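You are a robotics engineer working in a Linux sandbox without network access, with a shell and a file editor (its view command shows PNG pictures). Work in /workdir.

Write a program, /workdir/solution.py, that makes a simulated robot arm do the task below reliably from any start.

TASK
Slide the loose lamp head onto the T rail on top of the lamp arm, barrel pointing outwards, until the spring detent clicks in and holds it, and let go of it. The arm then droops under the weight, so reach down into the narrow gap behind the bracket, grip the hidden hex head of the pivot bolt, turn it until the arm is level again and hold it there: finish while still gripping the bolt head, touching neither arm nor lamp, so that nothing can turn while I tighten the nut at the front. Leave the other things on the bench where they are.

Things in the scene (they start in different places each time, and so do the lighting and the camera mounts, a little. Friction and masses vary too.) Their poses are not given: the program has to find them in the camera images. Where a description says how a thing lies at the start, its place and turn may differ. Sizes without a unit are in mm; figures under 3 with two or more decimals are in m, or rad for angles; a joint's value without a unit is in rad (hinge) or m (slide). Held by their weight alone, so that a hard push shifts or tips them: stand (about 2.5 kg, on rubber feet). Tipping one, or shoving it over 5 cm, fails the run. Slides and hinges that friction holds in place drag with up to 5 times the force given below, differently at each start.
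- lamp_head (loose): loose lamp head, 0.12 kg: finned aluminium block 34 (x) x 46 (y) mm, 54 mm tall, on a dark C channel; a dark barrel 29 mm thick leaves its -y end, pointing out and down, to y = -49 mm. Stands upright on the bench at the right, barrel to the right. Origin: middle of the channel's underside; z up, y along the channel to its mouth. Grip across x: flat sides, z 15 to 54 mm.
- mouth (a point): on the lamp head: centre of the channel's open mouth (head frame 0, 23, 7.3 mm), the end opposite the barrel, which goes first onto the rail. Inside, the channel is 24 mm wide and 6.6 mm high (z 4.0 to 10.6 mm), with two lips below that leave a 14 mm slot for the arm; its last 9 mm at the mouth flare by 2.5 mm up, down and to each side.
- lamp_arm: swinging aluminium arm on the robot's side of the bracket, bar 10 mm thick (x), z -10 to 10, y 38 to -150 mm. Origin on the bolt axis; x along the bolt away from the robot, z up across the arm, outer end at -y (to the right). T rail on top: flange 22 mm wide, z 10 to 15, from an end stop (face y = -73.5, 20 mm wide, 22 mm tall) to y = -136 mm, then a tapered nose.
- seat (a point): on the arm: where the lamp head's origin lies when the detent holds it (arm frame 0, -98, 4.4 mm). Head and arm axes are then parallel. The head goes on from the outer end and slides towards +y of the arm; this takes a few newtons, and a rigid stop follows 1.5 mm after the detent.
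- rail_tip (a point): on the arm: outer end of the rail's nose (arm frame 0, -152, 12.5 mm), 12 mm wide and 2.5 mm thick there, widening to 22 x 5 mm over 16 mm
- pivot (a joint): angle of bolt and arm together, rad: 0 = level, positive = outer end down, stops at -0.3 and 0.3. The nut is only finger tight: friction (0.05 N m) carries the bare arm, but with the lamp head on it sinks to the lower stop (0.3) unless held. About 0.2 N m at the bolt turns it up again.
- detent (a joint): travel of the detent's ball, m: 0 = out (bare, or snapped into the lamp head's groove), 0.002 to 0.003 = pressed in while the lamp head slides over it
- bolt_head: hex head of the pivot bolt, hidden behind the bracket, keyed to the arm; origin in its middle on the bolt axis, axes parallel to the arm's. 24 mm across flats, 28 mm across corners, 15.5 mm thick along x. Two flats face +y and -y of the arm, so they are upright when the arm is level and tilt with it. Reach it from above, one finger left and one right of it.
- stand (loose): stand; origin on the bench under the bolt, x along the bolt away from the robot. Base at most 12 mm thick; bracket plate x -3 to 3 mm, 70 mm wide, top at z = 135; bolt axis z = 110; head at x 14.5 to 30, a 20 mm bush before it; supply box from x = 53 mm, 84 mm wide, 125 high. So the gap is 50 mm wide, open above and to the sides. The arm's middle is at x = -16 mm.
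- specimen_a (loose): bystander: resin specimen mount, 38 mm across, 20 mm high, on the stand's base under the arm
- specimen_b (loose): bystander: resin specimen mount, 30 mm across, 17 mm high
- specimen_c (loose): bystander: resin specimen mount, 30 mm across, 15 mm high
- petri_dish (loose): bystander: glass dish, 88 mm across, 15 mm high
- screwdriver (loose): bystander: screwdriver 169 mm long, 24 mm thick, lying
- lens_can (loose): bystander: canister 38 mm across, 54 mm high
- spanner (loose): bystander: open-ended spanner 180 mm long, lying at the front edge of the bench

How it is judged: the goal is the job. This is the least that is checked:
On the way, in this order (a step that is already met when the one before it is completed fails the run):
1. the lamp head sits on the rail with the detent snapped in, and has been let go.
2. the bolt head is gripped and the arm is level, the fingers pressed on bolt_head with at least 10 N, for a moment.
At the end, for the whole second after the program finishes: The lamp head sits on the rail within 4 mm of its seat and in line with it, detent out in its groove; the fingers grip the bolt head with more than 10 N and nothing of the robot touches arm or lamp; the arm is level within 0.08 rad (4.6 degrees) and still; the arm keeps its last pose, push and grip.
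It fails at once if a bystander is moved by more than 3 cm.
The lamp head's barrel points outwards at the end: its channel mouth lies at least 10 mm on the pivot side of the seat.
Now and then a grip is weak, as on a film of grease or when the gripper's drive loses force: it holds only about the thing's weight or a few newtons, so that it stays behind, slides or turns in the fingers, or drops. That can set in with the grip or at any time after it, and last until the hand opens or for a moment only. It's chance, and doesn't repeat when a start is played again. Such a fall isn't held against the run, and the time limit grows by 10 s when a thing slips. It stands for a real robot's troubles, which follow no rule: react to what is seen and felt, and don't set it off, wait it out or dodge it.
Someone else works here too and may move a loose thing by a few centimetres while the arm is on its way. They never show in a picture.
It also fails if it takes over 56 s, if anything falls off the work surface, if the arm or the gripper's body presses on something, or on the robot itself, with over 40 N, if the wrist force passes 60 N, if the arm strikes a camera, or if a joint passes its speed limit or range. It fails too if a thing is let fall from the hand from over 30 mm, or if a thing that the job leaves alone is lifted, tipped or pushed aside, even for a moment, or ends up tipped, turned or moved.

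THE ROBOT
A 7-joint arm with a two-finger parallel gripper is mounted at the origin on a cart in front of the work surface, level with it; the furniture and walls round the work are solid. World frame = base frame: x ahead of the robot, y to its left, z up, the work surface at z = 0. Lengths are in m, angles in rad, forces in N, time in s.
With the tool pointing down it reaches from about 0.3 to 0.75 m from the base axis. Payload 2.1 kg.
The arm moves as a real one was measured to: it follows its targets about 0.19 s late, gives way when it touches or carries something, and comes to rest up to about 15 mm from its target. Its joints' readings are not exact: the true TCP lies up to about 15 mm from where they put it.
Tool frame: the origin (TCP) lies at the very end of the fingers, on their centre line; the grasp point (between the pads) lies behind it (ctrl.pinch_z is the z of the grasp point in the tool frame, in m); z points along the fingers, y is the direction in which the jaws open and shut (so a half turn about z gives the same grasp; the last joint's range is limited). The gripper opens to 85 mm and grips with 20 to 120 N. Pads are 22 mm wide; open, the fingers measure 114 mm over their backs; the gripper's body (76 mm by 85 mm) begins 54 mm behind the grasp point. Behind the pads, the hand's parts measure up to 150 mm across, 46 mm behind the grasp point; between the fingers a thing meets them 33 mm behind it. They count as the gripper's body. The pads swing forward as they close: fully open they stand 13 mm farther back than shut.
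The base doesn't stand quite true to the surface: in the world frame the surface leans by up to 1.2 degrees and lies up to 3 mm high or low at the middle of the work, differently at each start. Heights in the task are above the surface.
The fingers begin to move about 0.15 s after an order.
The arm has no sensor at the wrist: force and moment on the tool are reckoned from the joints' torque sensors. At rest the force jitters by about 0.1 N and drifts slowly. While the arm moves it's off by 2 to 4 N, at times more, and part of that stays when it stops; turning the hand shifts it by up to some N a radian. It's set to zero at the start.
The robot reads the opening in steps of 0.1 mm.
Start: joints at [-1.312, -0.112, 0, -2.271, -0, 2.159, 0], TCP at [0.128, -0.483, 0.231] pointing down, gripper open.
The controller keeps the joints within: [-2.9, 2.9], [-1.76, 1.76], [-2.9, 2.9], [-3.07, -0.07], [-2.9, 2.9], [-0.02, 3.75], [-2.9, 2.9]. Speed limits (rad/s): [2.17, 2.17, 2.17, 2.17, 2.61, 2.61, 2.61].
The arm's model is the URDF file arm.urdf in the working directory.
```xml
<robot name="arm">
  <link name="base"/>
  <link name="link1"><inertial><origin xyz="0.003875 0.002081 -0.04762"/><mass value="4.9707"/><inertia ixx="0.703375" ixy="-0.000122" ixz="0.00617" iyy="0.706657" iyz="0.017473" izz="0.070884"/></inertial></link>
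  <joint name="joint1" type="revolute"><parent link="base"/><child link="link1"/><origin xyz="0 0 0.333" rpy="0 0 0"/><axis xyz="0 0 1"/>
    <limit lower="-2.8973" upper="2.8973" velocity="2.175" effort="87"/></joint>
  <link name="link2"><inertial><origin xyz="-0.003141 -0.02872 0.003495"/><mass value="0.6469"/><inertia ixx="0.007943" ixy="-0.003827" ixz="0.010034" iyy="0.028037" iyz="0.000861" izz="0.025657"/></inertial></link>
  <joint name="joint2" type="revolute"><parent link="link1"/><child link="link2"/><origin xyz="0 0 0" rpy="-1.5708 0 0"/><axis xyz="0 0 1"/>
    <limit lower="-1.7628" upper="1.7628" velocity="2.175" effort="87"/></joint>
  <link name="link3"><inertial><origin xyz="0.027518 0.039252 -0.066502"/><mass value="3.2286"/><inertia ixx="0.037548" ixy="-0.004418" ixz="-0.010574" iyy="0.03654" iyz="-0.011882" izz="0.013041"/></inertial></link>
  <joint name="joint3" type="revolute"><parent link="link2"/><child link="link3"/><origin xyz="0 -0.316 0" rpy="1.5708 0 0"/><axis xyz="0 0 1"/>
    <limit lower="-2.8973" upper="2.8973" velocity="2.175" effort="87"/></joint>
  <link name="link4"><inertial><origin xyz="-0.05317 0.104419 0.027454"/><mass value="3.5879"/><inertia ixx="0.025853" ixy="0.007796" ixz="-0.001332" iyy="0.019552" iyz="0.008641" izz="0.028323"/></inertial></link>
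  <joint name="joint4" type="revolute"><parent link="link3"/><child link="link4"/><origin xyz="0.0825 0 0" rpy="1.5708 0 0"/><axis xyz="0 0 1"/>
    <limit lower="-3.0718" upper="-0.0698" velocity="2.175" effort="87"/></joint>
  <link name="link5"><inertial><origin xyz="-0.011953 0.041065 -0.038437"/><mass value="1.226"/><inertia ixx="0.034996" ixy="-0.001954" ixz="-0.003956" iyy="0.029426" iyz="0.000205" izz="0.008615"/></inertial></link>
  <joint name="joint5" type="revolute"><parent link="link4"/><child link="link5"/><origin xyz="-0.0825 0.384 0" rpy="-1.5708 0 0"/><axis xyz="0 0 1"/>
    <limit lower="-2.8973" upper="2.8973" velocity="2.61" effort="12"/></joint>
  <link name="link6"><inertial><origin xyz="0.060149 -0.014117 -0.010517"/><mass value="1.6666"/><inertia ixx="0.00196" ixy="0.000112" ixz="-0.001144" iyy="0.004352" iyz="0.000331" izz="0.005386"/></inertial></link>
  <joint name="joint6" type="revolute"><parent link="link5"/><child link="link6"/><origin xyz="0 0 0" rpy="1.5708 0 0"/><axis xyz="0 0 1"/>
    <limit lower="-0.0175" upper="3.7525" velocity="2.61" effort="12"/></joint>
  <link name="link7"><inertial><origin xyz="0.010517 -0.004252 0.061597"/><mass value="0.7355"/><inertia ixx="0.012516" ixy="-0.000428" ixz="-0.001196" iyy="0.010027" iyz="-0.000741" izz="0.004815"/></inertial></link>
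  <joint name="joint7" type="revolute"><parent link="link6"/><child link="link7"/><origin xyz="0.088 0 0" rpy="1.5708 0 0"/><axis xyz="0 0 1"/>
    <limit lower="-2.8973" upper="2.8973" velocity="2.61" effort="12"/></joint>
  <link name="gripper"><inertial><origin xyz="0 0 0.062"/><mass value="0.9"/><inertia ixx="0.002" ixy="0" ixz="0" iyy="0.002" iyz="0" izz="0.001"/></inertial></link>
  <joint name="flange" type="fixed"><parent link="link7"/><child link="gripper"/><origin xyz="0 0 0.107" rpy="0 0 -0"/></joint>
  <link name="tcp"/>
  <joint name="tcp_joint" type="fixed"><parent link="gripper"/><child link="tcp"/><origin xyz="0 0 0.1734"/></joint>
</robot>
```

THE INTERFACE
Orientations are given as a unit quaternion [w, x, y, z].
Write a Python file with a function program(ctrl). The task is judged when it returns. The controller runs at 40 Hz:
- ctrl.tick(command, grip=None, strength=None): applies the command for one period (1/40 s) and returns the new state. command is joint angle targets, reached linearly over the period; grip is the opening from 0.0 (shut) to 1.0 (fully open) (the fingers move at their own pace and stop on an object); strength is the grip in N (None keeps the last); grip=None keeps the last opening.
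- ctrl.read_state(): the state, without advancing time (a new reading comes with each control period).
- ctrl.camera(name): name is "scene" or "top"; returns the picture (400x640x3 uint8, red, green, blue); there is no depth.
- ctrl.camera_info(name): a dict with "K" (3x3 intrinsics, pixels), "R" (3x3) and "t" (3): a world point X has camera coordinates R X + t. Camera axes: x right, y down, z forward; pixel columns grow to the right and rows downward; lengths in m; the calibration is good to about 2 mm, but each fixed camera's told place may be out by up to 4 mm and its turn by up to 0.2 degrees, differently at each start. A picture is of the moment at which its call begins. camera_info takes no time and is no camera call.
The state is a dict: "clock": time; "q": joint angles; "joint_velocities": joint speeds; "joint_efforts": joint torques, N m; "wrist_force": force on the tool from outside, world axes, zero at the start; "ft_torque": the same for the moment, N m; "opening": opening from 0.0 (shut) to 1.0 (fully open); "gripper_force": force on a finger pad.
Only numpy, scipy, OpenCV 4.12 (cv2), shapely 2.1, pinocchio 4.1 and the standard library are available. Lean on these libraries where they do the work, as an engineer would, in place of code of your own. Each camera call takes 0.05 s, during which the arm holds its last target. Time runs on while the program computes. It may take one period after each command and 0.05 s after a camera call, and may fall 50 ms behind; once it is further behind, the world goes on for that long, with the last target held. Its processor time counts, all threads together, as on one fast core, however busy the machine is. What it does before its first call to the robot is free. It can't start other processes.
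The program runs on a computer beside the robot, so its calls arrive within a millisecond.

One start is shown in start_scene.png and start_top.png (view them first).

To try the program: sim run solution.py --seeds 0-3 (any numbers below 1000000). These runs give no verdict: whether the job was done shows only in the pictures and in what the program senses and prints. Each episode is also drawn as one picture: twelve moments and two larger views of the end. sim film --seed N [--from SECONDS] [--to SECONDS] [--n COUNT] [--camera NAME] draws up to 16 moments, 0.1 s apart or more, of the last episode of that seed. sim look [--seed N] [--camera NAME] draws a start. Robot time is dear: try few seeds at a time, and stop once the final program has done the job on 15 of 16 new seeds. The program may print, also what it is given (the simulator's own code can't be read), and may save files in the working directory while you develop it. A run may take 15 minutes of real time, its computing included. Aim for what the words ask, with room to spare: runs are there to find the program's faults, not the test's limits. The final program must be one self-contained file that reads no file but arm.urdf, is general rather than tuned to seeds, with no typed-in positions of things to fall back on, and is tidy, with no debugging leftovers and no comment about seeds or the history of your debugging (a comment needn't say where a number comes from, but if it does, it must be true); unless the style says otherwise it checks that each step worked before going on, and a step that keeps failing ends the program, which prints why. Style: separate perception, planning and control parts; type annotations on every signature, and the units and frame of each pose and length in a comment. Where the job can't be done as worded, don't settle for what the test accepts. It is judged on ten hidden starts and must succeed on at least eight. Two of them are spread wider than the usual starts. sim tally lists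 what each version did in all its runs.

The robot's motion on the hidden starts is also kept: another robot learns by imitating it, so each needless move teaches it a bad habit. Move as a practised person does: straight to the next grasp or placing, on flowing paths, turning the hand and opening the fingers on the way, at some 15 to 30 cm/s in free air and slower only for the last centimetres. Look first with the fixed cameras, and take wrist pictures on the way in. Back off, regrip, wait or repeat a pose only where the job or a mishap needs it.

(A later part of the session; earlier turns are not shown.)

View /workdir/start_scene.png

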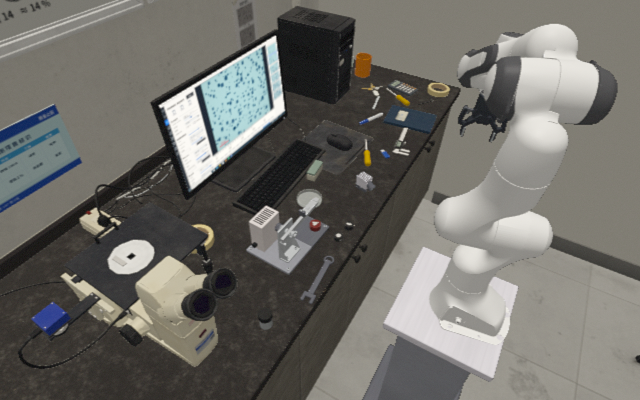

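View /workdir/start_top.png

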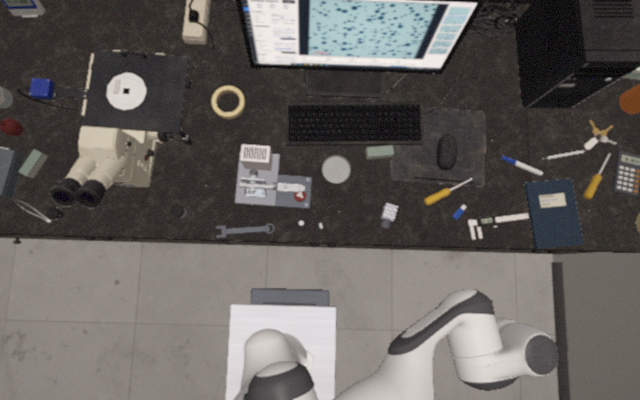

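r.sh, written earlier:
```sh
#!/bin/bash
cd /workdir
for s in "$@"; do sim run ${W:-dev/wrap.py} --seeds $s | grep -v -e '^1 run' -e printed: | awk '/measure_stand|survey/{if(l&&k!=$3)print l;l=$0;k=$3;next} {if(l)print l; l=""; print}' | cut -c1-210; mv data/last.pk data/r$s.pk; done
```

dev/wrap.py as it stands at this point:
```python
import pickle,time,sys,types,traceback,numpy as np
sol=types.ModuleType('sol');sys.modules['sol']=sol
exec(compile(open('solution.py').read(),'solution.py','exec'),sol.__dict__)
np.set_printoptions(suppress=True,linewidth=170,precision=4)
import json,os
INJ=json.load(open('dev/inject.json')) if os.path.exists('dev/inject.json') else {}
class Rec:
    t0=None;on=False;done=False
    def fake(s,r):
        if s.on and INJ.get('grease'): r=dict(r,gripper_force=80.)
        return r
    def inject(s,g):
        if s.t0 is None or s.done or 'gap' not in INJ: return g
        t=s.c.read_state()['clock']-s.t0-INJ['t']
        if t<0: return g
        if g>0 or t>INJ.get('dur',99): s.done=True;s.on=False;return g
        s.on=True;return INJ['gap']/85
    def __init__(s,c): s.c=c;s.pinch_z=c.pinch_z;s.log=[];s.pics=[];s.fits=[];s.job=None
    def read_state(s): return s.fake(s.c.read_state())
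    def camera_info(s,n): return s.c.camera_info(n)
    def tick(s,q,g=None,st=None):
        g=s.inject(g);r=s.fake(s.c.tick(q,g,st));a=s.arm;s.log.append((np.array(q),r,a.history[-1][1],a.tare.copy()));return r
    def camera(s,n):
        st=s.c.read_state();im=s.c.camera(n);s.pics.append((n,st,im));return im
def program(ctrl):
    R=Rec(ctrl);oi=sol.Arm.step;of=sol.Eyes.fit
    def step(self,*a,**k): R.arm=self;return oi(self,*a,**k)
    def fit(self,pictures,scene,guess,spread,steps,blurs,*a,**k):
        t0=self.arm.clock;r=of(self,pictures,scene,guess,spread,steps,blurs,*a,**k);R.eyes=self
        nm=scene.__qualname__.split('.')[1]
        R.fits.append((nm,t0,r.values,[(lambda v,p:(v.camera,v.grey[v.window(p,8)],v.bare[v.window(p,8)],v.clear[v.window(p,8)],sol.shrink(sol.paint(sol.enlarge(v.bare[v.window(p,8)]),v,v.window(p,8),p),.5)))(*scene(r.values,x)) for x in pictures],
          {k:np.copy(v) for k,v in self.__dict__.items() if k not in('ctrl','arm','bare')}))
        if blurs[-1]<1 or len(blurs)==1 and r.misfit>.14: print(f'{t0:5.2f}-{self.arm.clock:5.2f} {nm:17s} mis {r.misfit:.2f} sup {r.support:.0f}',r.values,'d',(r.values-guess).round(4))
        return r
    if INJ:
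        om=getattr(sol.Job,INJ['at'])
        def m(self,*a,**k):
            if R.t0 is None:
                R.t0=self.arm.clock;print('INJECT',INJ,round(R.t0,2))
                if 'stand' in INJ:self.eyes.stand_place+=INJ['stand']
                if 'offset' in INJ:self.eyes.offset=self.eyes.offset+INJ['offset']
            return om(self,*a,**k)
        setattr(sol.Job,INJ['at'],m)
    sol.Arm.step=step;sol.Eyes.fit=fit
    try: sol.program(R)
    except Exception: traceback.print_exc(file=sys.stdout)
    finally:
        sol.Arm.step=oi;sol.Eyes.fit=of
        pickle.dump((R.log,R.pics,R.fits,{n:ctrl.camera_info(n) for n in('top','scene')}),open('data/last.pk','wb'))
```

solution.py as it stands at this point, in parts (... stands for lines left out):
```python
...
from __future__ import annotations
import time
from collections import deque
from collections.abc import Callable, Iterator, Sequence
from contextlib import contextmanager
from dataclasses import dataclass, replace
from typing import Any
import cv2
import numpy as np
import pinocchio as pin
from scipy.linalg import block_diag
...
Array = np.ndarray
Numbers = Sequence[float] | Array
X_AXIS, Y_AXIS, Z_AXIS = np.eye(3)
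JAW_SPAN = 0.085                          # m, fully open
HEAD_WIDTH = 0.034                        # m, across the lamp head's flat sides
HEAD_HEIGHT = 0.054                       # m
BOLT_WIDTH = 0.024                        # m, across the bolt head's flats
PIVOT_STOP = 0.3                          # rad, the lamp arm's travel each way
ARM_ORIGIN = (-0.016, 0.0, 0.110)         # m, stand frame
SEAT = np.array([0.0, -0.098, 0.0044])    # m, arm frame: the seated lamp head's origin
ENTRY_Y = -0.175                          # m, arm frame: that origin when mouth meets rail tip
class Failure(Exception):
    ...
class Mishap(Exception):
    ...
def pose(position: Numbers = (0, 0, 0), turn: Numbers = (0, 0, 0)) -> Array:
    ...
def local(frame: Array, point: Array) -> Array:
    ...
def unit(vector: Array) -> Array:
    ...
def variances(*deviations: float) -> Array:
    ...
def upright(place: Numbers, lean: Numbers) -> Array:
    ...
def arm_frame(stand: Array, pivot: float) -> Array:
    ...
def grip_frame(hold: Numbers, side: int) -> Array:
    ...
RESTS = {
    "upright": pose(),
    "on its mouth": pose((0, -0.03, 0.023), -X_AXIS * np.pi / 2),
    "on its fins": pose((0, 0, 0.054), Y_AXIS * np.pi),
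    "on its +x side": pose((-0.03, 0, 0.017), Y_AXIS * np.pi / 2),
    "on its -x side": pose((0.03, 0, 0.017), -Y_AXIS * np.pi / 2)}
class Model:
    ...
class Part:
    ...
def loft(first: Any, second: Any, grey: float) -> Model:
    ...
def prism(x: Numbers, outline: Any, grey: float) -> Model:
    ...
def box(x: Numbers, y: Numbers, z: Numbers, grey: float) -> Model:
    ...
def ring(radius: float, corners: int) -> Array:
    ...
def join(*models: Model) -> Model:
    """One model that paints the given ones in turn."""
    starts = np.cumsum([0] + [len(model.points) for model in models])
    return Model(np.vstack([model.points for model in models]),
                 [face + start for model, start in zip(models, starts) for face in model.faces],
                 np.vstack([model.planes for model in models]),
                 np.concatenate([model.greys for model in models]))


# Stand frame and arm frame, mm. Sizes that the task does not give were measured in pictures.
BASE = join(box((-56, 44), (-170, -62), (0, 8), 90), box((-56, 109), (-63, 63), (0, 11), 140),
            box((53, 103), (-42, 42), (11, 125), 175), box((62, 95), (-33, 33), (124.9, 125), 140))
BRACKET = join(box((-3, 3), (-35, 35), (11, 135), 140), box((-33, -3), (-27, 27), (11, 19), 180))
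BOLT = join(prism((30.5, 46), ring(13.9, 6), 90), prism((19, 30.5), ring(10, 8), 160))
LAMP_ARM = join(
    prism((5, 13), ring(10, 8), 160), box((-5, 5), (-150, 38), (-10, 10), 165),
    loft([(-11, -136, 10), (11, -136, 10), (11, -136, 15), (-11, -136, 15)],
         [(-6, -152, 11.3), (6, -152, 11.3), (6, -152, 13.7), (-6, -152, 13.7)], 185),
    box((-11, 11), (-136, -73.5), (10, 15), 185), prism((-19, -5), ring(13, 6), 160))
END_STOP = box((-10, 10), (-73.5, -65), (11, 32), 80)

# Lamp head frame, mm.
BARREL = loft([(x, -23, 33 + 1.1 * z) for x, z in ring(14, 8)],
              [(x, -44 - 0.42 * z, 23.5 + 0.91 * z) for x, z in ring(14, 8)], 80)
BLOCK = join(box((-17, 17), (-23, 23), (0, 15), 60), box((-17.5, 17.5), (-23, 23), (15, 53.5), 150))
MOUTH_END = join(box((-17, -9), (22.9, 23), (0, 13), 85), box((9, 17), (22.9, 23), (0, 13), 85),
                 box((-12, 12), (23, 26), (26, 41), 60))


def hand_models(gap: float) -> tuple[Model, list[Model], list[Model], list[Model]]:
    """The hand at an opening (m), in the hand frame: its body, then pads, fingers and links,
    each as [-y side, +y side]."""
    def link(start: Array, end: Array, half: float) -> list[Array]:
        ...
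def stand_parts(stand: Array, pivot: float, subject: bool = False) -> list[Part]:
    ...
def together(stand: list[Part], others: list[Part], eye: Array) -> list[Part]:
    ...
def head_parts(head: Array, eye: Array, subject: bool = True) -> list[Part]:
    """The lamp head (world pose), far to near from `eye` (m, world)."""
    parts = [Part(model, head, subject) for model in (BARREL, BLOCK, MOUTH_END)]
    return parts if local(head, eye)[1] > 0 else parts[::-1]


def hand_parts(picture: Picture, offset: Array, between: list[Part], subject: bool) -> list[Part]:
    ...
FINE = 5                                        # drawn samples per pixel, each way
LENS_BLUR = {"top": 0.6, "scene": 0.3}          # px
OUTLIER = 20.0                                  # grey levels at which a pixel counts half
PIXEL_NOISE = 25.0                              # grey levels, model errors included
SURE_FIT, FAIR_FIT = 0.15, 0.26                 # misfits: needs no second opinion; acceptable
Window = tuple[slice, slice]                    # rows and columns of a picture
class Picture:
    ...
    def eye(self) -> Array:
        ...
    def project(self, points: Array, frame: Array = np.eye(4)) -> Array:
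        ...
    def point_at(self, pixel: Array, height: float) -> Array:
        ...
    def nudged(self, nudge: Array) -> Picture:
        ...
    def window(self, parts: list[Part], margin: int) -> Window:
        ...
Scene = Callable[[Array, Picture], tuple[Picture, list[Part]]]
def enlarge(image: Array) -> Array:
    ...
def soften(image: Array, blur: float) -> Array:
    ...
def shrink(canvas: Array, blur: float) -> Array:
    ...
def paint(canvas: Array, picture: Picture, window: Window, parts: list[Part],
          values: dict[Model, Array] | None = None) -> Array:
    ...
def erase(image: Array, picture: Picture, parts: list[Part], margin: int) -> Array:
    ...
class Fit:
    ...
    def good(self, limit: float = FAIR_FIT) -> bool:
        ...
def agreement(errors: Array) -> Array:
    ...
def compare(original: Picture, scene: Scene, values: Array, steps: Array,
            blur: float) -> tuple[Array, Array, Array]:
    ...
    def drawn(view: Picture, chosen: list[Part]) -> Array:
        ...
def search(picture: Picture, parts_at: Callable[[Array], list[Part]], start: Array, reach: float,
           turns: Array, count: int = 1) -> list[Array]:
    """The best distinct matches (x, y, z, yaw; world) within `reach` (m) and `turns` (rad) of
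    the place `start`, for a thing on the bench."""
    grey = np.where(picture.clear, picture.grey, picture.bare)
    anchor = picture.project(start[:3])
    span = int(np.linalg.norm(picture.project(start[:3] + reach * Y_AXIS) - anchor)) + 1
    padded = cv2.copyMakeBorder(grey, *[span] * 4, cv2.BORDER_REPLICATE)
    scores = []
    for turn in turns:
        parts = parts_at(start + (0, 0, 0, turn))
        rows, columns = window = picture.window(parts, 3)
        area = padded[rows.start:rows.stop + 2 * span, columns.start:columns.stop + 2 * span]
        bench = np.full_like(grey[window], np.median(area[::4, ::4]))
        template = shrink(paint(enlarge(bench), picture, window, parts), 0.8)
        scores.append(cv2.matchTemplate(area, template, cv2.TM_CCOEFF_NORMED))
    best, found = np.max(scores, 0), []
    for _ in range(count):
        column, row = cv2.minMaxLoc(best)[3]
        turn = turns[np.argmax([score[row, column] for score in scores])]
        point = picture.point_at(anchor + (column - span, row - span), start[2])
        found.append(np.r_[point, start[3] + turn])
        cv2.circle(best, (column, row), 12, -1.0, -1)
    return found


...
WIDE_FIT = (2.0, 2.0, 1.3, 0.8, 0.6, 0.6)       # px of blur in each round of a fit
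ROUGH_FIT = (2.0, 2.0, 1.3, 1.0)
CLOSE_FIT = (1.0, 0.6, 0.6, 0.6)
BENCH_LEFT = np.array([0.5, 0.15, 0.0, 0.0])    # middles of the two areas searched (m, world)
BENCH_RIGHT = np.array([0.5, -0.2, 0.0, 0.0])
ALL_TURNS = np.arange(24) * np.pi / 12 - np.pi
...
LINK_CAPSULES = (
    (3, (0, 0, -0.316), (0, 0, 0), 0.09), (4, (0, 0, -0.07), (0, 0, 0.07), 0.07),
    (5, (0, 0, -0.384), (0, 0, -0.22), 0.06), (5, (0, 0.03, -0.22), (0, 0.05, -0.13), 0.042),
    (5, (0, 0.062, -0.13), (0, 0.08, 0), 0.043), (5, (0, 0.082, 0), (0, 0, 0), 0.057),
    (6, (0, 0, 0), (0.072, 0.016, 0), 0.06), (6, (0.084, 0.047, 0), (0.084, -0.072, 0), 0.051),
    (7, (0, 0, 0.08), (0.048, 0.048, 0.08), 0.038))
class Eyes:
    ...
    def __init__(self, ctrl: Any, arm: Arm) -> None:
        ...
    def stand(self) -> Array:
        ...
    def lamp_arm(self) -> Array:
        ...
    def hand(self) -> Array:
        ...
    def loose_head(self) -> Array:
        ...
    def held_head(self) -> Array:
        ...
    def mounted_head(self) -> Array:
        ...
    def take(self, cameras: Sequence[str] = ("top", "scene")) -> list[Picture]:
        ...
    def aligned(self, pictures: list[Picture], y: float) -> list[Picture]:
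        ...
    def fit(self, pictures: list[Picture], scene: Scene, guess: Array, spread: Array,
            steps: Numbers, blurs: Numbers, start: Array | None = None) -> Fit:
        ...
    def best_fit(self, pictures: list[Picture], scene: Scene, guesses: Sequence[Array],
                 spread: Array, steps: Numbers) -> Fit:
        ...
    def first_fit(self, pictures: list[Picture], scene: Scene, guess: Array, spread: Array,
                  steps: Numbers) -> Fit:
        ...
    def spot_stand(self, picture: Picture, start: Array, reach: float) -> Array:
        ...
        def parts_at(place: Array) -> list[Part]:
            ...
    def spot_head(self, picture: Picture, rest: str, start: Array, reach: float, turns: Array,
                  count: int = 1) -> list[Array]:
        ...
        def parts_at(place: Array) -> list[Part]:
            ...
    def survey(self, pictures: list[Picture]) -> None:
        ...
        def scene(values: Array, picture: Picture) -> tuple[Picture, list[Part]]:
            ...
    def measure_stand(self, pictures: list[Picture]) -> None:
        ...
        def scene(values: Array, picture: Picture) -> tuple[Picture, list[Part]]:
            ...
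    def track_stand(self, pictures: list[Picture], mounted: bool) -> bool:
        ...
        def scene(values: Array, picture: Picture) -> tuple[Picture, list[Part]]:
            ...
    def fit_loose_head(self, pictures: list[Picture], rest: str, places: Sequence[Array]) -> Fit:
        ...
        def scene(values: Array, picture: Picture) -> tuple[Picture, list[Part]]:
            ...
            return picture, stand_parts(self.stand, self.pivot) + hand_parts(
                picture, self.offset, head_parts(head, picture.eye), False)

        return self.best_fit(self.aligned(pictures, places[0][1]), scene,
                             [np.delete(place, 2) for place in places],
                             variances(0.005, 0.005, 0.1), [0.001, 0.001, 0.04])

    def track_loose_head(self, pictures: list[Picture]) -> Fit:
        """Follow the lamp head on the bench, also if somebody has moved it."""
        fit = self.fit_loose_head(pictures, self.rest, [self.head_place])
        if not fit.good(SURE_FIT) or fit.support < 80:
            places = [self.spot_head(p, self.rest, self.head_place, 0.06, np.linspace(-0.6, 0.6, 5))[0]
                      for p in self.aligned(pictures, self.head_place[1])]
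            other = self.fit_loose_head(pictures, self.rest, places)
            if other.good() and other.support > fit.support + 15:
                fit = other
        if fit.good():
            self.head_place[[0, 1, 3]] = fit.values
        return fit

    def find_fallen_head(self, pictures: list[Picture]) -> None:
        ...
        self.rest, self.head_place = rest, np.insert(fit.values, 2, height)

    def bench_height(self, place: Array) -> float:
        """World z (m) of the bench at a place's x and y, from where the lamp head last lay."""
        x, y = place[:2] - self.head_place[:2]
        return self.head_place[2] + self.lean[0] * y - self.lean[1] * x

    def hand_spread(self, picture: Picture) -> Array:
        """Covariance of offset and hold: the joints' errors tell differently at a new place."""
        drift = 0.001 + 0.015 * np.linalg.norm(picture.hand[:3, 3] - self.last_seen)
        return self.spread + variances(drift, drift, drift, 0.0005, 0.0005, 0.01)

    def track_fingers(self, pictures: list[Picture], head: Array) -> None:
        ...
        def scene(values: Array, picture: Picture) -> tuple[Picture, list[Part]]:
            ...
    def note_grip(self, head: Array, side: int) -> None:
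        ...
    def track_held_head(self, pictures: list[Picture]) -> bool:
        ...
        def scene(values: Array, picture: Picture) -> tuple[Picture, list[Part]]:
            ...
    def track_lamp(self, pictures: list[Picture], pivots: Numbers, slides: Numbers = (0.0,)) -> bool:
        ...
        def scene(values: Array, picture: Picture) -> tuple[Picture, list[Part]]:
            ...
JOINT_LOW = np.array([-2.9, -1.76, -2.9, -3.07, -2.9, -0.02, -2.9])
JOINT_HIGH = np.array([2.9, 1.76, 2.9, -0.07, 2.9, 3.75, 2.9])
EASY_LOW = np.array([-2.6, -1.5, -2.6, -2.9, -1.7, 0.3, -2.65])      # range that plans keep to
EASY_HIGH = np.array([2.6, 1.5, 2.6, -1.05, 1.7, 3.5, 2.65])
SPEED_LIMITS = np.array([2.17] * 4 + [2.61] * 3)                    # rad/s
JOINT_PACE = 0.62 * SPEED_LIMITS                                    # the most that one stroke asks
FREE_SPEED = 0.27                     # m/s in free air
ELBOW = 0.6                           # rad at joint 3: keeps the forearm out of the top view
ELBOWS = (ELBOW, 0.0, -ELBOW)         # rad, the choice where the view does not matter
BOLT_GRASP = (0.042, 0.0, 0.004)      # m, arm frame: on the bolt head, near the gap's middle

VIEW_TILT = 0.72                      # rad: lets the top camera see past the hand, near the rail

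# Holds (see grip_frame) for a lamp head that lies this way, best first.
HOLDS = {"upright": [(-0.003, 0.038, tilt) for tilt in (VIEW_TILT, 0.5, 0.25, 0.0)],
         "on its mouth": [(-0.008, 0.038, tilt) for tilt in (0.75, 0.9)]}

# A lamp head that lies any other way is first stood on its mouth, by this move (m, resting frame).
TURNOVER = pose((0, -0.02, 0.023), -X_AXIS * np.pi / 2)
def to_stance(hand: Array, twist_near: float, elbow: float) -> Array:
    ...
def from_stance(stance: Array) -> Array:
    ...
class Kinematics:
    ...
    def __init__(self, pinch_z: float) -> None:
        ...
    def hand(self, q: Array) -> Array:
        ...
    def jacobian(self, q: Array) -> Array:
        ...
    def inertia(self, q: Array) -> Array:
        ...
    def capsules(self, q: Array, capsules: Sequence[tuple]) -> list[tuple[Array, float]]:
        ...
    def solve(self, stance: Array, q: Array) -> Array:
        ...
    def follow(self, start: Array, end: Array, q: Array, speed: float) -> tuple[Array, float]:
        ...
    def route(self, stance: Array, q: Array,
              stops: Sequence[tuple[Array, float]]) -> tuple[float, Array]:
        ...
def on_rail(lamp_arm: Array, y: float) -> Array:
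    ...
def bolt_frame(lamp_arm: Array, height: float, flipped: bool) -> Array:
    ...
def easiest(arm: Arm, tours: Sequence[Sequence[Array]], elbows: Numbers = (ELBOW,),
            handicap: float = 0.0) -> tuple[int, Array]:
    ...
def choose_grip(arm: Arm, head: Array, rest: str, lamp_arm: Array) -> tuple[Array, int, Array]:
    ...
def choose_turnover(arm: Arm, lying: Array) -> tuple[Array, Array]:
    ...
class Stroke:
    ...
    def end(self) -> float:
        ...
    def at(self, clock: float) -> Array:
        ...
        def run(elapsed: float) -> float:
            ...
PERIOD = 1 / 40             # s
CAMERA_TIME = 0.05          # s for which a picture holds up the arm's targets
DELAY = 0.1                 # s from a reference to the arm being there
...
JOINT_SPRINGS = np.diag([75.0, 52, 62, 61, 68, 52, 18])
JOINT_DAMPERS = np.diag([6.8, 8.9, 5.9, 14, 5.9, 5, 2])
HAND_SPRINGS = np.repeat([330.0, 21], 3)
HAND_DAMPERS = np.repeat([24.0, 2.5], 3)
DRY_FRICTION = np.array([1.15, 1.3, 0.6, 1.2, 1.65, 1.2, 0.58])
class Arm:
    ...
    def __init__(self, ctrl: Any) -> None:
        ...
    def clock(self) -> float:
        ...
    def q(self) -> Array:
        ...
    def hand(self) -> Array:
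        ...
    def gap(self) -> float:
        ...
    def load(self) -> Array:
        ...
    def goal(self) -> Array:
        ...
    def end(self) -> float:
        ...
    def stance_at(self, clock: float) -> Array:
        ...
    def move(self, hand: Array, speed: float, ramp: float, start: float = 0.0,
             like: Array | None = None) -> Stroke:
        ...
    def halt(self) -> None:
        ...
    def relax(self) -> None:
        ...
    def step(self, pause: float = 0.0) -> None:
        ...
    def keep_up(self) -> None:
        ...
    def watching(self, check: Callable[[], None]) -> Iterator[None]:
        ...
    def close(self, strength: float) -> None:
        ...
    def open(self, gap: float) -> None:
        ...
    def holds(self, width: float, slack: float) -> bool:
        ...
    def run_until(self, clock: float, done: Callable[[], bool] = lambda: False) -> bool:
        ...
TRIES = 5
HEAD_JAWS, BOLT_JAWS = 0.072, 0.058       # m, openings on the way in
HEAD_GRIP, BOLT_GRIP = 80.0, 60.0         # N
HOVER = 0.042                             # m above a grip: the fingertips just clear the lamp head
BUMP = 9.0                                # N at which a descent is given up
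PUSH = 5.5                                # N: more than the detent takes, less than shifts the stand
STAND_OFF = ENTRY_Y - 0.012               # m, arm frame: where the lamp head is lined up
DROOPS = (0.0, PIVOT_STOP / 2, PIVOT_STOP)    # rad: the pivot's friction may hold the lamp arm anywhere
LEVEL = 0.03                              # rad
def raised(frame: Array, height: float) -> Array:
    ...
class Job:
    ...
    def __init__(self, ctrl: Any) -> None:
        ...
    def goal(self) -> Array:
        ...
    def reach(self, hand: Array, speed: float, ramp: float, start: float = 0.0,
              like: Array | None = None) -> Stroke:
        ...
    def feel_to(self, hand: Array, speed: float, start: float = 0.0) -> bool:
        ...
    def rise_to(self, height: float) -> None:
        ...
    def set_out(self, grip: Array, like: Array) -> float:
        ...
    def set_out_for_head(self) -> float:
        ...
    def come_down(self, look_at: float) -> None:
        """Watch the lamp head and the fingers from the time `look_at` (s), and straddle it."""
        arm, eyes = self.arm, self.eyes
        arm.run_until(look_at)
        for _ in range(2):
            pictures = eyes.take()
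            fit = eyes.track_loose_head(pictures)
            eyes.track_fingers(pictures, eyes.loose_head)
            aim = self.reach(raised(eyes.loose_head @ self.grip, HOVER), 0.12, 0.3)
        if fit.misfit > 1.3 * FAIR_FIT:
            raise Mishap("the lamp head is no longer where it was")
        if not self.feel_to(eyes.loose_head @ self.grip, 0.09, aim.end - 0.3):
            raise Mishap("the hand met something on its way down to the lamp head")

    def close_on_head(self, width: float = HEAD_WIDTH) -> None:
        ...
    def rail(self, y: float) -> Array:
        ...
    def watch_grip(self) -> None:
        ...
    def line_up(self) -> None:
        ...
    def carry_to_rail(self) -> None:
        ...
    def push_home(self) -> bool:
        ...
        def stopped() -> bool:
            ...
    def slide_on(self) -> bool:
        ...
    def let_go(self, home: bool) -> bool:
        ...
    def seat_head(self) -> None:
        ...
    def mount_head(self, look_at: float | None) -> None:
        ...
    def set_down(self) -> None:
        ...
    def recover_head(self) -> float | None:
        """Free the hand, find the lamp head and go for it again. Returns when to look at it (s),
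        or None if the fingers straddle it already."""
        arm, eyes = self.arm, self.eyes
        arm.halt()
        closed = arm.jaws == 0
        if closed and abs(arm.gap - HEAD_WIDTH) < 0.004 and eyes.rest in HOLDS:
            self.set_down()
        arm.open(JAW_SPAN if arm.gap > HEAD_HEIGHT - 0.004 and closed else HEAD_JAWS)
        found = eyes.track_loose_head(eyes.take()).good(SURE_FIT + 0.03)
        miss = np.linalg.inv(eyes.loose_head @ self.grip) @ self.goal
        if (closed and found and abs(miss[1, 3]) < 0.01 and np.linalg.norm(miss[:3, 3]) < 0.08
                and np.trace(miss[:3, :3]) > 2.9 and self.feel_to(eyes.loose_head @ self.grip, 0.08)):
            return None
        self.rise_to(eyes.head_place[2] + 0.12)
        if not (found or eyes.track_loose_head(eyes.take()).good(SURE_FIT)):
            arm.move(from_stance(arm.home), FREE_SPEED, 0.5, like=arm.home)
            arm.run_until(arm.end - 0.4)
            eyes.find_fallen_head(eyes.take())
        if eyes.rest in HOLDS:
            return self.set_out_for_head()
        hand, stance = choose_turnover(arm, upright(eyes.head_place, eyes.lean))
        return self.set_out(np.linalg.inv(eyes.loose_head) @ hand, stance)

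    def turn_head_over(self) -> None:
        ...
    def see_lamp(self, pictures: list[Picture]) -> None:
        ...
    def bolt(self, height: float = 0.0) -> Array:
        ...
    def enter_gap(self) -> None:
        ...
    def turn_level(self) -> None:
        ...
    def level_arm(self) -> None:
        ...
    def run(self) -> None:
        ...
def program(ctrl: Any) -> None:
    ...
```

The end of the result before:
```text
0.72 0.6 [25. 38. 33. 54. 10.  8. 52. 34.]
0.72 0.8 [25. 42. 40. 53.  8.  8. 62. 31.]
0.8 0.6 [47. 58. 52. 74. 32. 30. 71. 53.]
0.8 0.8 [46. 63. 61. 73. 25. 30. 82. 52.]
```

```bash
cd /workdir; sed -i 's/^VIEW_TILT = 0.72/VIEW_TILT = 0.78/' solution.py
t(){ echo "$1" > dev/inject.json; dev/r.sh $2 | grep -v -e survey -e measure_stand; }
t '{"at":"carry_to_rail","t":1.0,"gap":45,"dur":0.15}' 10
t '{"at":"push_home","t":0.7,"gap":33.6,"grease":1}' 11
t '{"at":"carry_to_rail","stand":[0.02,-0.02,0,0.1]}' 1
```

```text
seed 10: ran (25.07 s, 1.79 s of it while the program computed)
  peaks (forces smoothed over 0.04 s; joint_speed as a share of its limit): {'wrist_N': 8.24, 'joint_speed': 0.62}
     2.41- 2.48 fit_loose_head    mis 0.08 sup 436 [ 0.4666 -0.227   0.2396] d [ 0.0001 -0.0002 -0.0004]
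     2.48- 2.58 track_fingers     mis 0.05 sup 139 [0.0046 0.0078 0.0031] d [0.0046 0.0078 0.0031]
     2.81- 2.88 fit_loose_head    mis 0.08 sup 427 [ 0.4666 -0.2269  0.2504] d [ 0.0001 -0.0002  0.0016]
     2.88- 3.01 track_fingers     mis 0.07 sup 138 [0.0047 0.0073 0.0028] d [ 0.0001 -0.0005 -0.0003]
    INJECT {'at': 'carry_to_rail', 't': 1.0, 'gap': 45, 'dur': 0.15} 4.33
    the grip on the lamp head has gone weak; going for a new grip
     6.18- 6.18 fit_loose_head    mis 0.27 sup -84 [ 0.4699 -0.2247  0.3903] d [0.0003 0.001  0.0296]
     6.18- 6.18 fit_loose_head    mis 0.29 sup -88 [ 0.5265 -0.172  -0.1828] d [-0.0009 -0.0006 -0.0423]
     6.83- 6.88 fit_loose_head    mis 0.27 sup -81 [ 0.4703 -0.2244  0.3899] d [0.0005 0.0013 0.0291]
     6.90- 6.90 fit_loose_head    mis 0.27 sup -81 [ 0.4623 -0.2568  0.3672] d [ 0.0002 -0.0006  0.0192]
     9.65- 9.65 fit_loose_head    mis 0.12 sup 444 [ 0.4306 -0.0841  0.7477] d [ 0.      0.0001 -0.0018]
     9.65- 9.65 fit_loose_head    mis 0.34 sup 248 [ 0.4337 -0.0877  0.7592] d [-0.0015  0.0016  0.0041]
     9.65- 9.65 fit_loose_head    mis 0.18 sup 391 [ 0.4314 -0.0846  0.7591] d [-0.0003  0.     -0.0007]
     9.65- 9.65 fit_loose_head    mis 0.20 sup 338 [ 0.4296 -0.0891  0.7669] d [-0.0003 -0.0001 -0.0002]
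     9.65- 9.65 fit_loose_head    mis 0.21 sup 326 [ 0.4353 -0.0839  0.7304] d [-0.0001 -0.      0.0126]
    13.11-13.18 fit_loose_head    mis 0.13 sup 448 [ 0.4308 -0.0842  0.7418] d [ 0.      0.0002 -0.005 ]
    13.18-13.28 track_fingers     mis 0.08 sup 133 [0.0036 0.0091 0.0013] d [-0.0011  0.0018 -0.0015]
    13.48-13.56 fit_loose_head    mis 0.12 sup 449 [ 0.4307 -0.0842  0.7461] d [-0.      0.0003 -0.0074]
    13.56-13.68 track_fingers     mis 0.09 sup 138 [0.0036 0.0083 0.0006] d [ 0.0001 -0.0008 -0.0007]
    16.06-16.26 track_held_head   mis 0.13 sup 453 [ 0.0023  0.0061  0.0009 -0.0022  0.0407  0.789 ] d [-0.0014 -0.0022  0.0003  0.0015  0.0013  0.0095]
    16.38-16.58 track_held_head   mis 0.11 sup 465 [ 0.0018  0.0058  0.0007 -0.002   0.0413  0.7841] d [-0.0005 -0.0002 -0.0002  0.0001  0.0006 -0.0049]
    19.16-19.16 track_lamp        mis 0.09 sup 368 [-0.0444  0.0012] d [0.0027 0.0003]
    19.88-19.93 track_lamp        mis 0.08 sup 436 [-0.0423  0.0011] d [ 0.0002 -0.0001]
    21.21-21.26 track_lamp        mis 0.07 sup 497 [-0.0477  0.001 ] d [ 0.0011 -0.0001]
    21.26-21.33 track_fingers     mis 0.12 sup 54 [-0.0008  0.0067 -0.0021] d [-0.0025  0.0009 -0.0028]
    23.46-23.46 track_lamp        mis 0.08 sup 576 [0.0076 0.0016] d [-0.0001  0.0004]
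    holding: lamp arm +0.4 degrees from level, lamp head +1.6 mm from its seat, grip 60 N
seed 10 drawn, picture: /workdir/pics/film_27_10.png
seed 11: ran (15.19 s, 0.49 s of it while the program computed)
  peaks (forces smoothed over 0.04 s; joint_speed as a share of its limit): {'wrist_N': 8.89, 'joint_speed': 0.61}
     2.44- 2.52 fit_loose_head    mis 0.11 sup 314 [ 0.4943 -0.2909  2.1105] d [ 0.     -0.0001 -0.0037]
     2.52- 2.64 track_fingers     mis 0.07 sup 70 [-0.0051  0.0076 -0.0079] d [-0.0051  0.0076 -0.0079]
     2.87- 2.94 fit_loose_head    mis 0.10 sup 424 [ 0.4942 -0.2909  2.1237] d [ 0.     -0.0001 -0.0021]
     2.94- 3.07 track_fingers     mis 0.09 sup 91 [-0.0044  0.0088 -0.0067] d [0.0008 0.0012 0.0012]
     6.24- 6.44 track_held_head   mis 0.13 sup 510 [-0.0028  0.0026 -0.0011 -0.0027  0.0388  0.7643] d [ 0.0015 -0.0062  0.0056  0.0002 -0.0003 -0.0166]
     6.57- 6.77 track_held_head   mis 0.13 sup 491 [-0.0034  0.0026  0.     -0.0025  0.0394  0.7555] d [-0.0005  0.      0.0011  0.0001  0.0007 -0.0088]
    INJECT {'at': 'push_home', 't': 0.7, 'gap': 33.6, 'grease': 1} 6.89
     9.32- 9.32 track_lamp        mis 0.12 sup 371 [0.0243 0.0011] d [0.0031 0.0002]
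    10.04-10.09 track_lamp        mis 0.13 sup 426 [0.0277 0.0006] d [ 0.0029 -0.0001]
    11.42-11.47 track_lamp        mis 0.10 sup 479 [0.0233 0.001 ] d [-0.0008 -0.    ]
    11.47-11.54 track_fingers     mis 0.16 sup 32 [-0.0059  0.0037 -0.0013] d [-0.0026  0.0011 -0.0013]
    13.59-13.59 track_lamp        mis 0.09 sup 576 [0.0185 0.0009] d [0.0034 0.0002]
    holding: lamp arm +1.1 degrees from level, lamp head +0.9 mm from its seat, grip 59 N
seed 11 drawn, picture: /workdir/pics/film_28_11.png
seed 1: ran (17.46 s, 0.53 s of it while the program computed)
  peaks (forces smoothed over 0.04 s; joint_speed as a share of its limit): {'wrist_N': 7.47, 'joint_speed': 0.55}
     2.57- 2.67 fit_loose_head    mis 0.14 sup 290 [ 0.5    -0.39    2.0594] d [-0.0001 -0.0002  0.0146]
     2.67- 2.79 track_fingers     mis 0.24 sup 27 [ 0.0064  0.0083 -0.0102] d [ 0.0064  0.0083 -0.0102]
     3.02- 3.09 fit_loose_head    mis 0.10 sup 373 [ 0.4996 -0.3896  2.0671] d [-0.0003 -0.     -0.0018]
     3.09- 3.22 track_fingers     mis 0.12 sup 111 [ 0.0005  0.0149 -0.0079] d [-0.0059  0.0066  0.0023]
    INJECT {'at': 'carry_to_rail', 'stand': [0.02, -0.02, 0, 0.1]} 4.59
     6.49- 6.69 track_held_head   mis 0.12 sup 487 [ 0.0001  0.0101 -0.0051 -0.0017  0.0387  0.7658] d [-0.0004 -0.0048  0.0029  0.0012 -0.0006 -0.016 ]
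     6.69- 6.74 track_stand       mis 0.49 sup 1760 [ 0.5449  0.1764  0.2331 -0.0881] d [-0.0028  0.0015 -0.0014 -0.0077]
     7.39- 7.54 track_stand       mis 0.10 sup 5851 [ 0.5276  0.1947  0.135  -0.0805] d [ 0.     -0.     -0.0002  0.0011]
     7.64- 7.84 track_held_head   mis 0.12 sup 491 [ 0.      0.0103 -0.0059 -0.0017  0.0384  0.7479] d [-0.0001  0.0003 -0.0009 -0.0001 -0.0003 -0.0179]
     7.99- 8.19 track_held_head   mis 0.13 sup 465 [ 0.0003  0.0099 -0.0062 -0.0018  0.0381  0.7407] d [ 0.0003 -0.0004 -0.0003 -0.0001 -0.0003 -0.0072]
    10.77-10.77 track_lamp        mis 0.10 sup 384 [-0.0744  0.0012] d [-0.0015  0.0003]
    11.49-11.54 track_lamp        mis 0.12 sup 376 [0.1719 0.0008] d [ 0.0057 -0.0007]
    12.72-12.74 track_lamp        mis 0.10 sup 375 [0.2921 0.    ] d [ 0.0051 -0.0009]
    12.77-12.84 track_fingers     mis 0.12 sup 35 [-0.0015  0.0116 -0.0077] d [-0.0018  0.0016 -0.0015]
    15.77-15.77 track_lamp        mis 0.11 sup 391 [0.0235 0.0001] d [0.0031 0.0004]
    holding: lamp arm +1.3 degrees from level, lamp head +0.1 mm from its seat, grip 59 N
seed 1 drawn, picture: /workdir/pics/film_29_1.png
```

```bash
cd /workdir; python - <<'E'
exec(open('dev/ed.py').read())
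rep('''BLOCK = join(box((-17, 17), (-23, 23), (0, 15), 60), box((-17.5, 17.5), (-23, 23), (15, 53.5), 150))
''','''CHANNEL = box((-17, 17), (-23, 23), (0, 15), 60)
BLOCK = box((-17.5, 17.5), (-23, 23), (15, 53.5), 150)
''')
rep('''    parts = [Part(model, head, subject) for model in (BARREL, BLOCK, MOUTH_END)]
    return parts if local(head, eye)[1] > 0 else parts[::-1]
''','''    _, along, above = local(head, eye)
    middle = [CHANNEL, BLOCK] if above > 0 else [BLOCK, CHANNEL]
    models = [BARREL, *middle, MOUTH_END] if along > 0 else [MOUTH_END, *middle, BARREL]
    return [Part(model, head, subject) for model in models]
''')
rep('''    grey = np.where(picture.clear, picture.grey, picture.bare)
    anchor = picture.project(start[:3])
''','''    grey, anchor = picture.grey, picture.project(start[:3])
''')
sec('    def track_loose_head','    def hand_spread','''    def newcomers(self, picture: Picture) -> Picture:
        """The picture with a plain bench in place of the stand, the robot and all that was there
        from the start, for a search of the lamp head."""
        grey = erase(picture.grey, picture, stand_parts(self.stand, self.pivot, True), 3)
        changed = np.uint8(np.abs(soften(grey - picture.bare, 1.0)) > 25) & picture.clear
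        kept = cv2.dilate(changed, np.ones((7, 7), np.uint8)) & picture.clear
        bench = np.median(picture.bare[picture.window(head_parts(self.loose_head, picture.eye), 40)])
        return replace(picture, grey=np.where(kept, grey, bench + 0.2 * (picture.bare - bench)))

    def track_loose_head(self, pictures: list[Picture]) -> Fit:
        """Follow the lamp head on the bench, also if somebody has moved it."""
        fit = self.fit_loose_head(pictures, self.rest, [self.head_place])
        if not fit.good(SURE_FIT) or fit.support < 80:
            turns = np.linspace(-0.6, 0.6, 5)
            places = [self.spot_head(self.newcomers(picture), self.rest, self.head_place, 0.06, turns)[0]
                      for picture in self.aligned(pictures, self.head_place[1])]
            other = self.fit_loose_head(pictures, self.rest, places)
            if other.good() and other.support > fit.support + 15:
                fit = other
        if fit.good():
            self.head_place[[0, 1, 3]] = fit.values
        return fit

    def find_fallen_head(self, pictures: list[Picture], support: float) -> bool:
        """Search the whole bench for the lamp head, however it lies. Returns whether it was seen
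        with this much `support` (px)."""
        top, options = self.newcomers(pictures[0]), []
        for rest in RESTS:
            place = self.spot_head(top, rest, np.r_[BENCH_RIGHT[:2], self.head_place[2], 0], 0.35, ALL_TURNS)[0]
            x, y = place[:2] - self.head_place[:2]
            place[2] += self.lean[0] * y - self.lean[1] * x
            fit = self.fit_loose_head(pictures, rest, [place + (0, 0, 0, k * np.pi / 2) for k in range(4)])
            options.append((fit, rest, place[2]))
            if fit.support < support / 4 or rest == "upright" and fit.good(0.1) and fit.support > support:
                break
        fit, rest, height = max(options, key=lambda option: option[0].support)
        if not fit.good() or fit.support < support:
            return False
        self.rest, self.head_place = rest, np.insert(fit.values, 2, height)
        return True

''')
rep("if fit.misfit > 1.3 * FAIR_FIT:","if fit.support < -20 or fit.misfit > 1.3 * FAIR_FIT:")
rep('''        if not (found or eyes.track_loose_head(eyes.take()).good(SURE_FIT)):
            arm.move(from_stance(arm.home), FREE_SPEED, 0.5, like=arm.home)
            arm.run_until(arm.end - 0.4)
            eyes.find_fallen_head(eyes.take())
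''','''        if not (found or eyes.find_fallen_head(eyes.take(), 280)):
            arm.move(from_stance(arm.home), FREE_SPEED, 0.5, like=arm.home)
            arm.run_until(arm.end - 0.4)
            if not eyes.find_fallen_head(eyes.take(), 100):
                raise Failure("the lamp head is not to be seen lying on the bench")
''')
rep('''        found = eyes.track_loose_head(eyes.take()).good(SURE_FIT + 0.03)
''','''        fit = eyes.track_loose_head(eyes.take())
        found = fit.good(SURE_FIT + 0.03) and fit.support > 40
''')
save()
s=open('dev/wrap.py').read()
s=s.replace("if s.on and INJ.get('grease'): r=","if s.on and INJ.get('grease'): s.gf=r['gripper_force'];r=").replace("    finally:","    finally:\n        if hasattr(R,'gf'):print('true force',R.gf)")
open('dev/wrap.py','w').write(s)
E
t(){ echo "$1" > dev/inject.json; dev/r.sh $2 | grep -v -e survey -e measure_stand; }
t '{"at":"carry_to_rail","t":1.2,"gap":45,"dur":0.15}' 7
t '{"at":"push_home","t":0.7,"gap":33.85,"grease":1}' 0
```

```text
seed 7: ran (42.43 s, 2.3 s of it while the program computed)
  peaks (forces smoothed over 0.04 s; joint_speed as a share of its limit): {'wrist_N': 8.33, 'joint_speed': 0.59}
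     2.68- 2.73 fit_loose_head    mis 0.12 sup 161 [ 0.5475 -0.233  -2.7106] d [ 0.0004 -0.0008  0.0158]
     2.73- 2.83 track_fingers     mis 0.14 sup 6 [-0.0037  0.009   0.0081] d [-0.0037  0.009   0.0081]
     3.03- 3.11 fit_loose_head    mis 0.15 sup 166 [ 0.5475 -0.2329 -2.7123] d [ 0.0003 -0.0008  0.0172]
     3.28- 3.36 fit_loose_head    mis 0.15 sup 166 [ 0.5475 -0.233  -2.7109] d [ 0.0003 -0.0008  0.0199]
     3.36- 3.48 track_fingers     mis 0.12 sup 20 [-0.0049  0.0094  0.0088] d [-0.0049  0.0094  0.0088]
    INJECT {'at': 'carry_to_rail', 't': 1.2, 'gap': 45, 'dur': 0.15} 4.91
    the grip on the lamp head has gone weak; going for a new grip
     7.03- 7.03 fit_loose_head    mis 0.48 sup 26 [ 0.5526 -0.2135 -2.7025] d [0.0015 0.0045 0.027 ]
     7.03- 7.03 fit_loose_head    mis 0.29 sup 103 [ 0.5397 -0.1794 -1.9226] d [-0.0005  0.0005  0.077 ]
     7.77- 7.77 fit_loose_head    mis 0.07 sup 2 [ 0.6167 -0.2738 -3.1114] d [-0.0021 -0.0021 -0.0013]
    10.47-10.47 fit_loose_head    mis 0.18 sup 400 [ 0.539  -0.1734  2.3857] d [ 0.0002  0.0001 -0.0044]
    10.47-10.47 fit_loose_head    mis 0.34 sup 235 [ 0.5416 -0.1732  2.353 ] d [-0.0008  0.0016 -0.1119]
    10.47-10.47 fit_loose_head    mis 0.25 sup -192 [ 0.6241 -0.2973  0.1553] d [-0.0066  0.0004 -0.054 ]
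    13.62-13.70 fit_loose_head    mis 0.20 sup 290 [ 0.5384 -0.1741  2.3266] d [ 0.0001 -0.0003 -0.0068]
    13.88-13.93 fit_loose_head    mis 0.21 sup 285 [ 0.5393 -0.1746  2.2271] d [-0.0001  0.0002  0.0577]
    13.93-14.07 track_fingers     mis 0.14 sup 72 [-0.0045  0.0117  0.007 ] d [ 0.0004  0.0023 -0.0018]
    14.28-14.35 fit_loose_head    mis 0.16 sup 296 [ 0.5381 -0.1734  2.3567] d [-0.     -0.0001 -0.0052]
    14.53-14.53 fit_loose_head    mis 0.16 sup 296 [ 0.5381 -0.1734  2.3567] d [-0.     -0.0001 -0.0052]
    14.53-14.53 track_fingers     mis 0.09 sup 102 [-0.0033  0.0117  0.0014] d [ 0.0012  0.     -0.0056]
    17.88-18.07 track_held_head   mis 0.17 sup 393 [-0.0006  0.0048  0.006  -0.0017  0.0365  0.8243] d [ 0.0026 -0.0069  0.0047  0.0008 -0.0029  0.043 ]
    18.57-18.68 track_held_head   mis 0.13 sup 436 [-0.0002  0.0043  0.0049  0.0029  0.0327  1.1159] d [-0.     -0.0002  0.0007 -0.0007  0.0017  0.0214]
    the lamp head has slipped in the fingers; going for a new grip
    21.82-21.82 fit_loose_head    mis 0.23 sup 136 [ 0.5394 -0.1628  2.3609] d [-0.0014  0.002  -0.0276]
    21.82-21.82 fit_loose_head    mis 0.32 sup 96 [ 0.5405 -0.1679  1.7754] d [0.0003 0.0014 0.0147]
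    23.09-23.09 fit_loose_head    mis 0.27 sup -60 [0.529  0.0677 3.9928] d [-0.0021 -0.001  -0.0805]
    26.13-26.13 fit_loose_head    mis 0.07 sup 482 [ 0.5386 -0.1636  2.3834] d [ 0.0001 -0.0001  0.024 ]
    28.85-28.93 fit_loose_head    mis 0.13 sup 352 [ 0.5387 -0.1632  2.3529] d [ 0.0001 -0.0001 -0.0118]
    28.93-29.05 track_fingers     mis 0.10 sup 120 [-0.0026  0.0106 -0.0015] d [-0.0025  0.0063 -0.0064]
    29.27-29.35 fit_loose_head    mis 0.10 sup 395 [ 0.5385 -0.1628  2.3576] d [ 0.     -0.0001  0.0068]
    29.35-29.45 track_fingers     mis 0.08 sup 128 [-0.0029  0.0109 -0.0013] d [-0.0002  0.0003  0.0003]
    32.67-32.88 track_held_head   mis 0.12 sup 432 [ 0.0004  0.0046  0.002  -0.0026  0.0387  0.7824] d [ 0.0033 -0.0063  0.0033  0.0009 -0.0008  0.002 ]
    33.00-33.20 track_held_head   mis 0.12 sup 513 [ 0.0004  0.0044  0.0012 -0.0028  0.0383  0.7813] d [-0.     -0.0002 -0.0008 -0.0001 -0.0003 -0.0011]
    35.75-35.75 track_lamp        mis 0.12 sup 354 [0.03   0.0013] d [0.0024 0.0008]
    36.45-36.50 track_lamp        mis 0.12 sup 359 [0.2242 0.0002] d [0.0045 0.    ]
    37.65-37.70 track_lamp        mis 0.11 sup 421 [ 0.301  -0.0017] d [0.0023 0.0001]
    37.70-37.75 track_fingers     mis 0.12 sup 59 [-0.002   0.0065 -0.0015] d [-0.0024  0.0021 -0.0027]
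    40.73-40.73 track_lamp        mis 0.10 sup 560 [0.0065 0.0009] d [-0.0005  0.0001]
    holding: lamp arm +0.4 degrees from level, lamp head +0.9 mm from its seat, grip 61 N
seed 7 drawn, picture: /workdir/pics/film_30_7.png
seed 0: ran (15.61 s, 0.48 s of it while the program computed)
  peaks (forces smoothed over 0.04 s; joint_speed as a share of its limit): {'wrist_N': 8.37, 'joint_speed': 0.54}
     2.38- 2.46 fit_loose_head    mis 0.09 sup 516 [ 0.4817 -0.2675 -0.417 ] d [-0.0001 -0.      0.0101]
     2.46- 2.61 track_fingers     mis 0.07 sup 151 [ 0.0075  0.0048 -0.0025] d [ 0.0075  0.0048 -0.0025]
     2.86- 2.93 fit_loose_head    mis 0.08 sup 446 [ 0.4818 -0.2677 -0.403 ] d [-0.0001 -0.0001  0.0032]
     2.93- 3.08 track_fingers     mis 0.07 sup 120 [ 0.007   0.0035 -0.0025] d [-0.0005 -0.0014  0.0001]
     5.93- 6.13 track_held_head   mis 0.12 sup 446 [ 0.0047  0.0048  0.0002 -0.0035  0.0389  0.7706] d [-0.0023  0.0013  0.0026 -0.0001 -0.0006 -0.0084]
     6.28- 6.48 track_held_head   mis 0.11 sup 423 [ 0.0045  0.0044 -0.0006 -0.0035  0.0386  0.7659] d [-0.0002 -0.0004 -0.0008 -0.     -0.0004 -0.0048]
    INJECT {'at': 'push_home', 't': 0.7, 'gap': 33.85, 'grease': 1} 6.61
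     9.06- 9.06 track_lamp        mis 0.10 sup 390 [0.001  0.0012] d [0.0022 0.0001]
     9.81- 9.86 track_lamp        mis 0.12 sup 373 [0.2547 0.0001] d [0.0034 0.0001]
    10.96-11.01 track_lamp        mis 0.11 sup 433 [ 0.2911 -0.0013] d [ 0.0058 -0.    ]
    11.01-11.08 track_fingers     mis 0.14 sup 63 [ 0.0032  0.0066 -0.0007] d [-0.0013  0.0022 -0.0001]
    13.98-13.98 track_lamp        mis 0.09 sup 644 [ 0.0145 -0.0001] d [0.0007 0.0006]
    holding: lamp arm +0.8 degrees from level, lamp head -0.1 mm from its seat, grip 61 N
    true force 4.246249794960022
seed 0 drawn, picture: /workdir/pics/film_31_0.png
```

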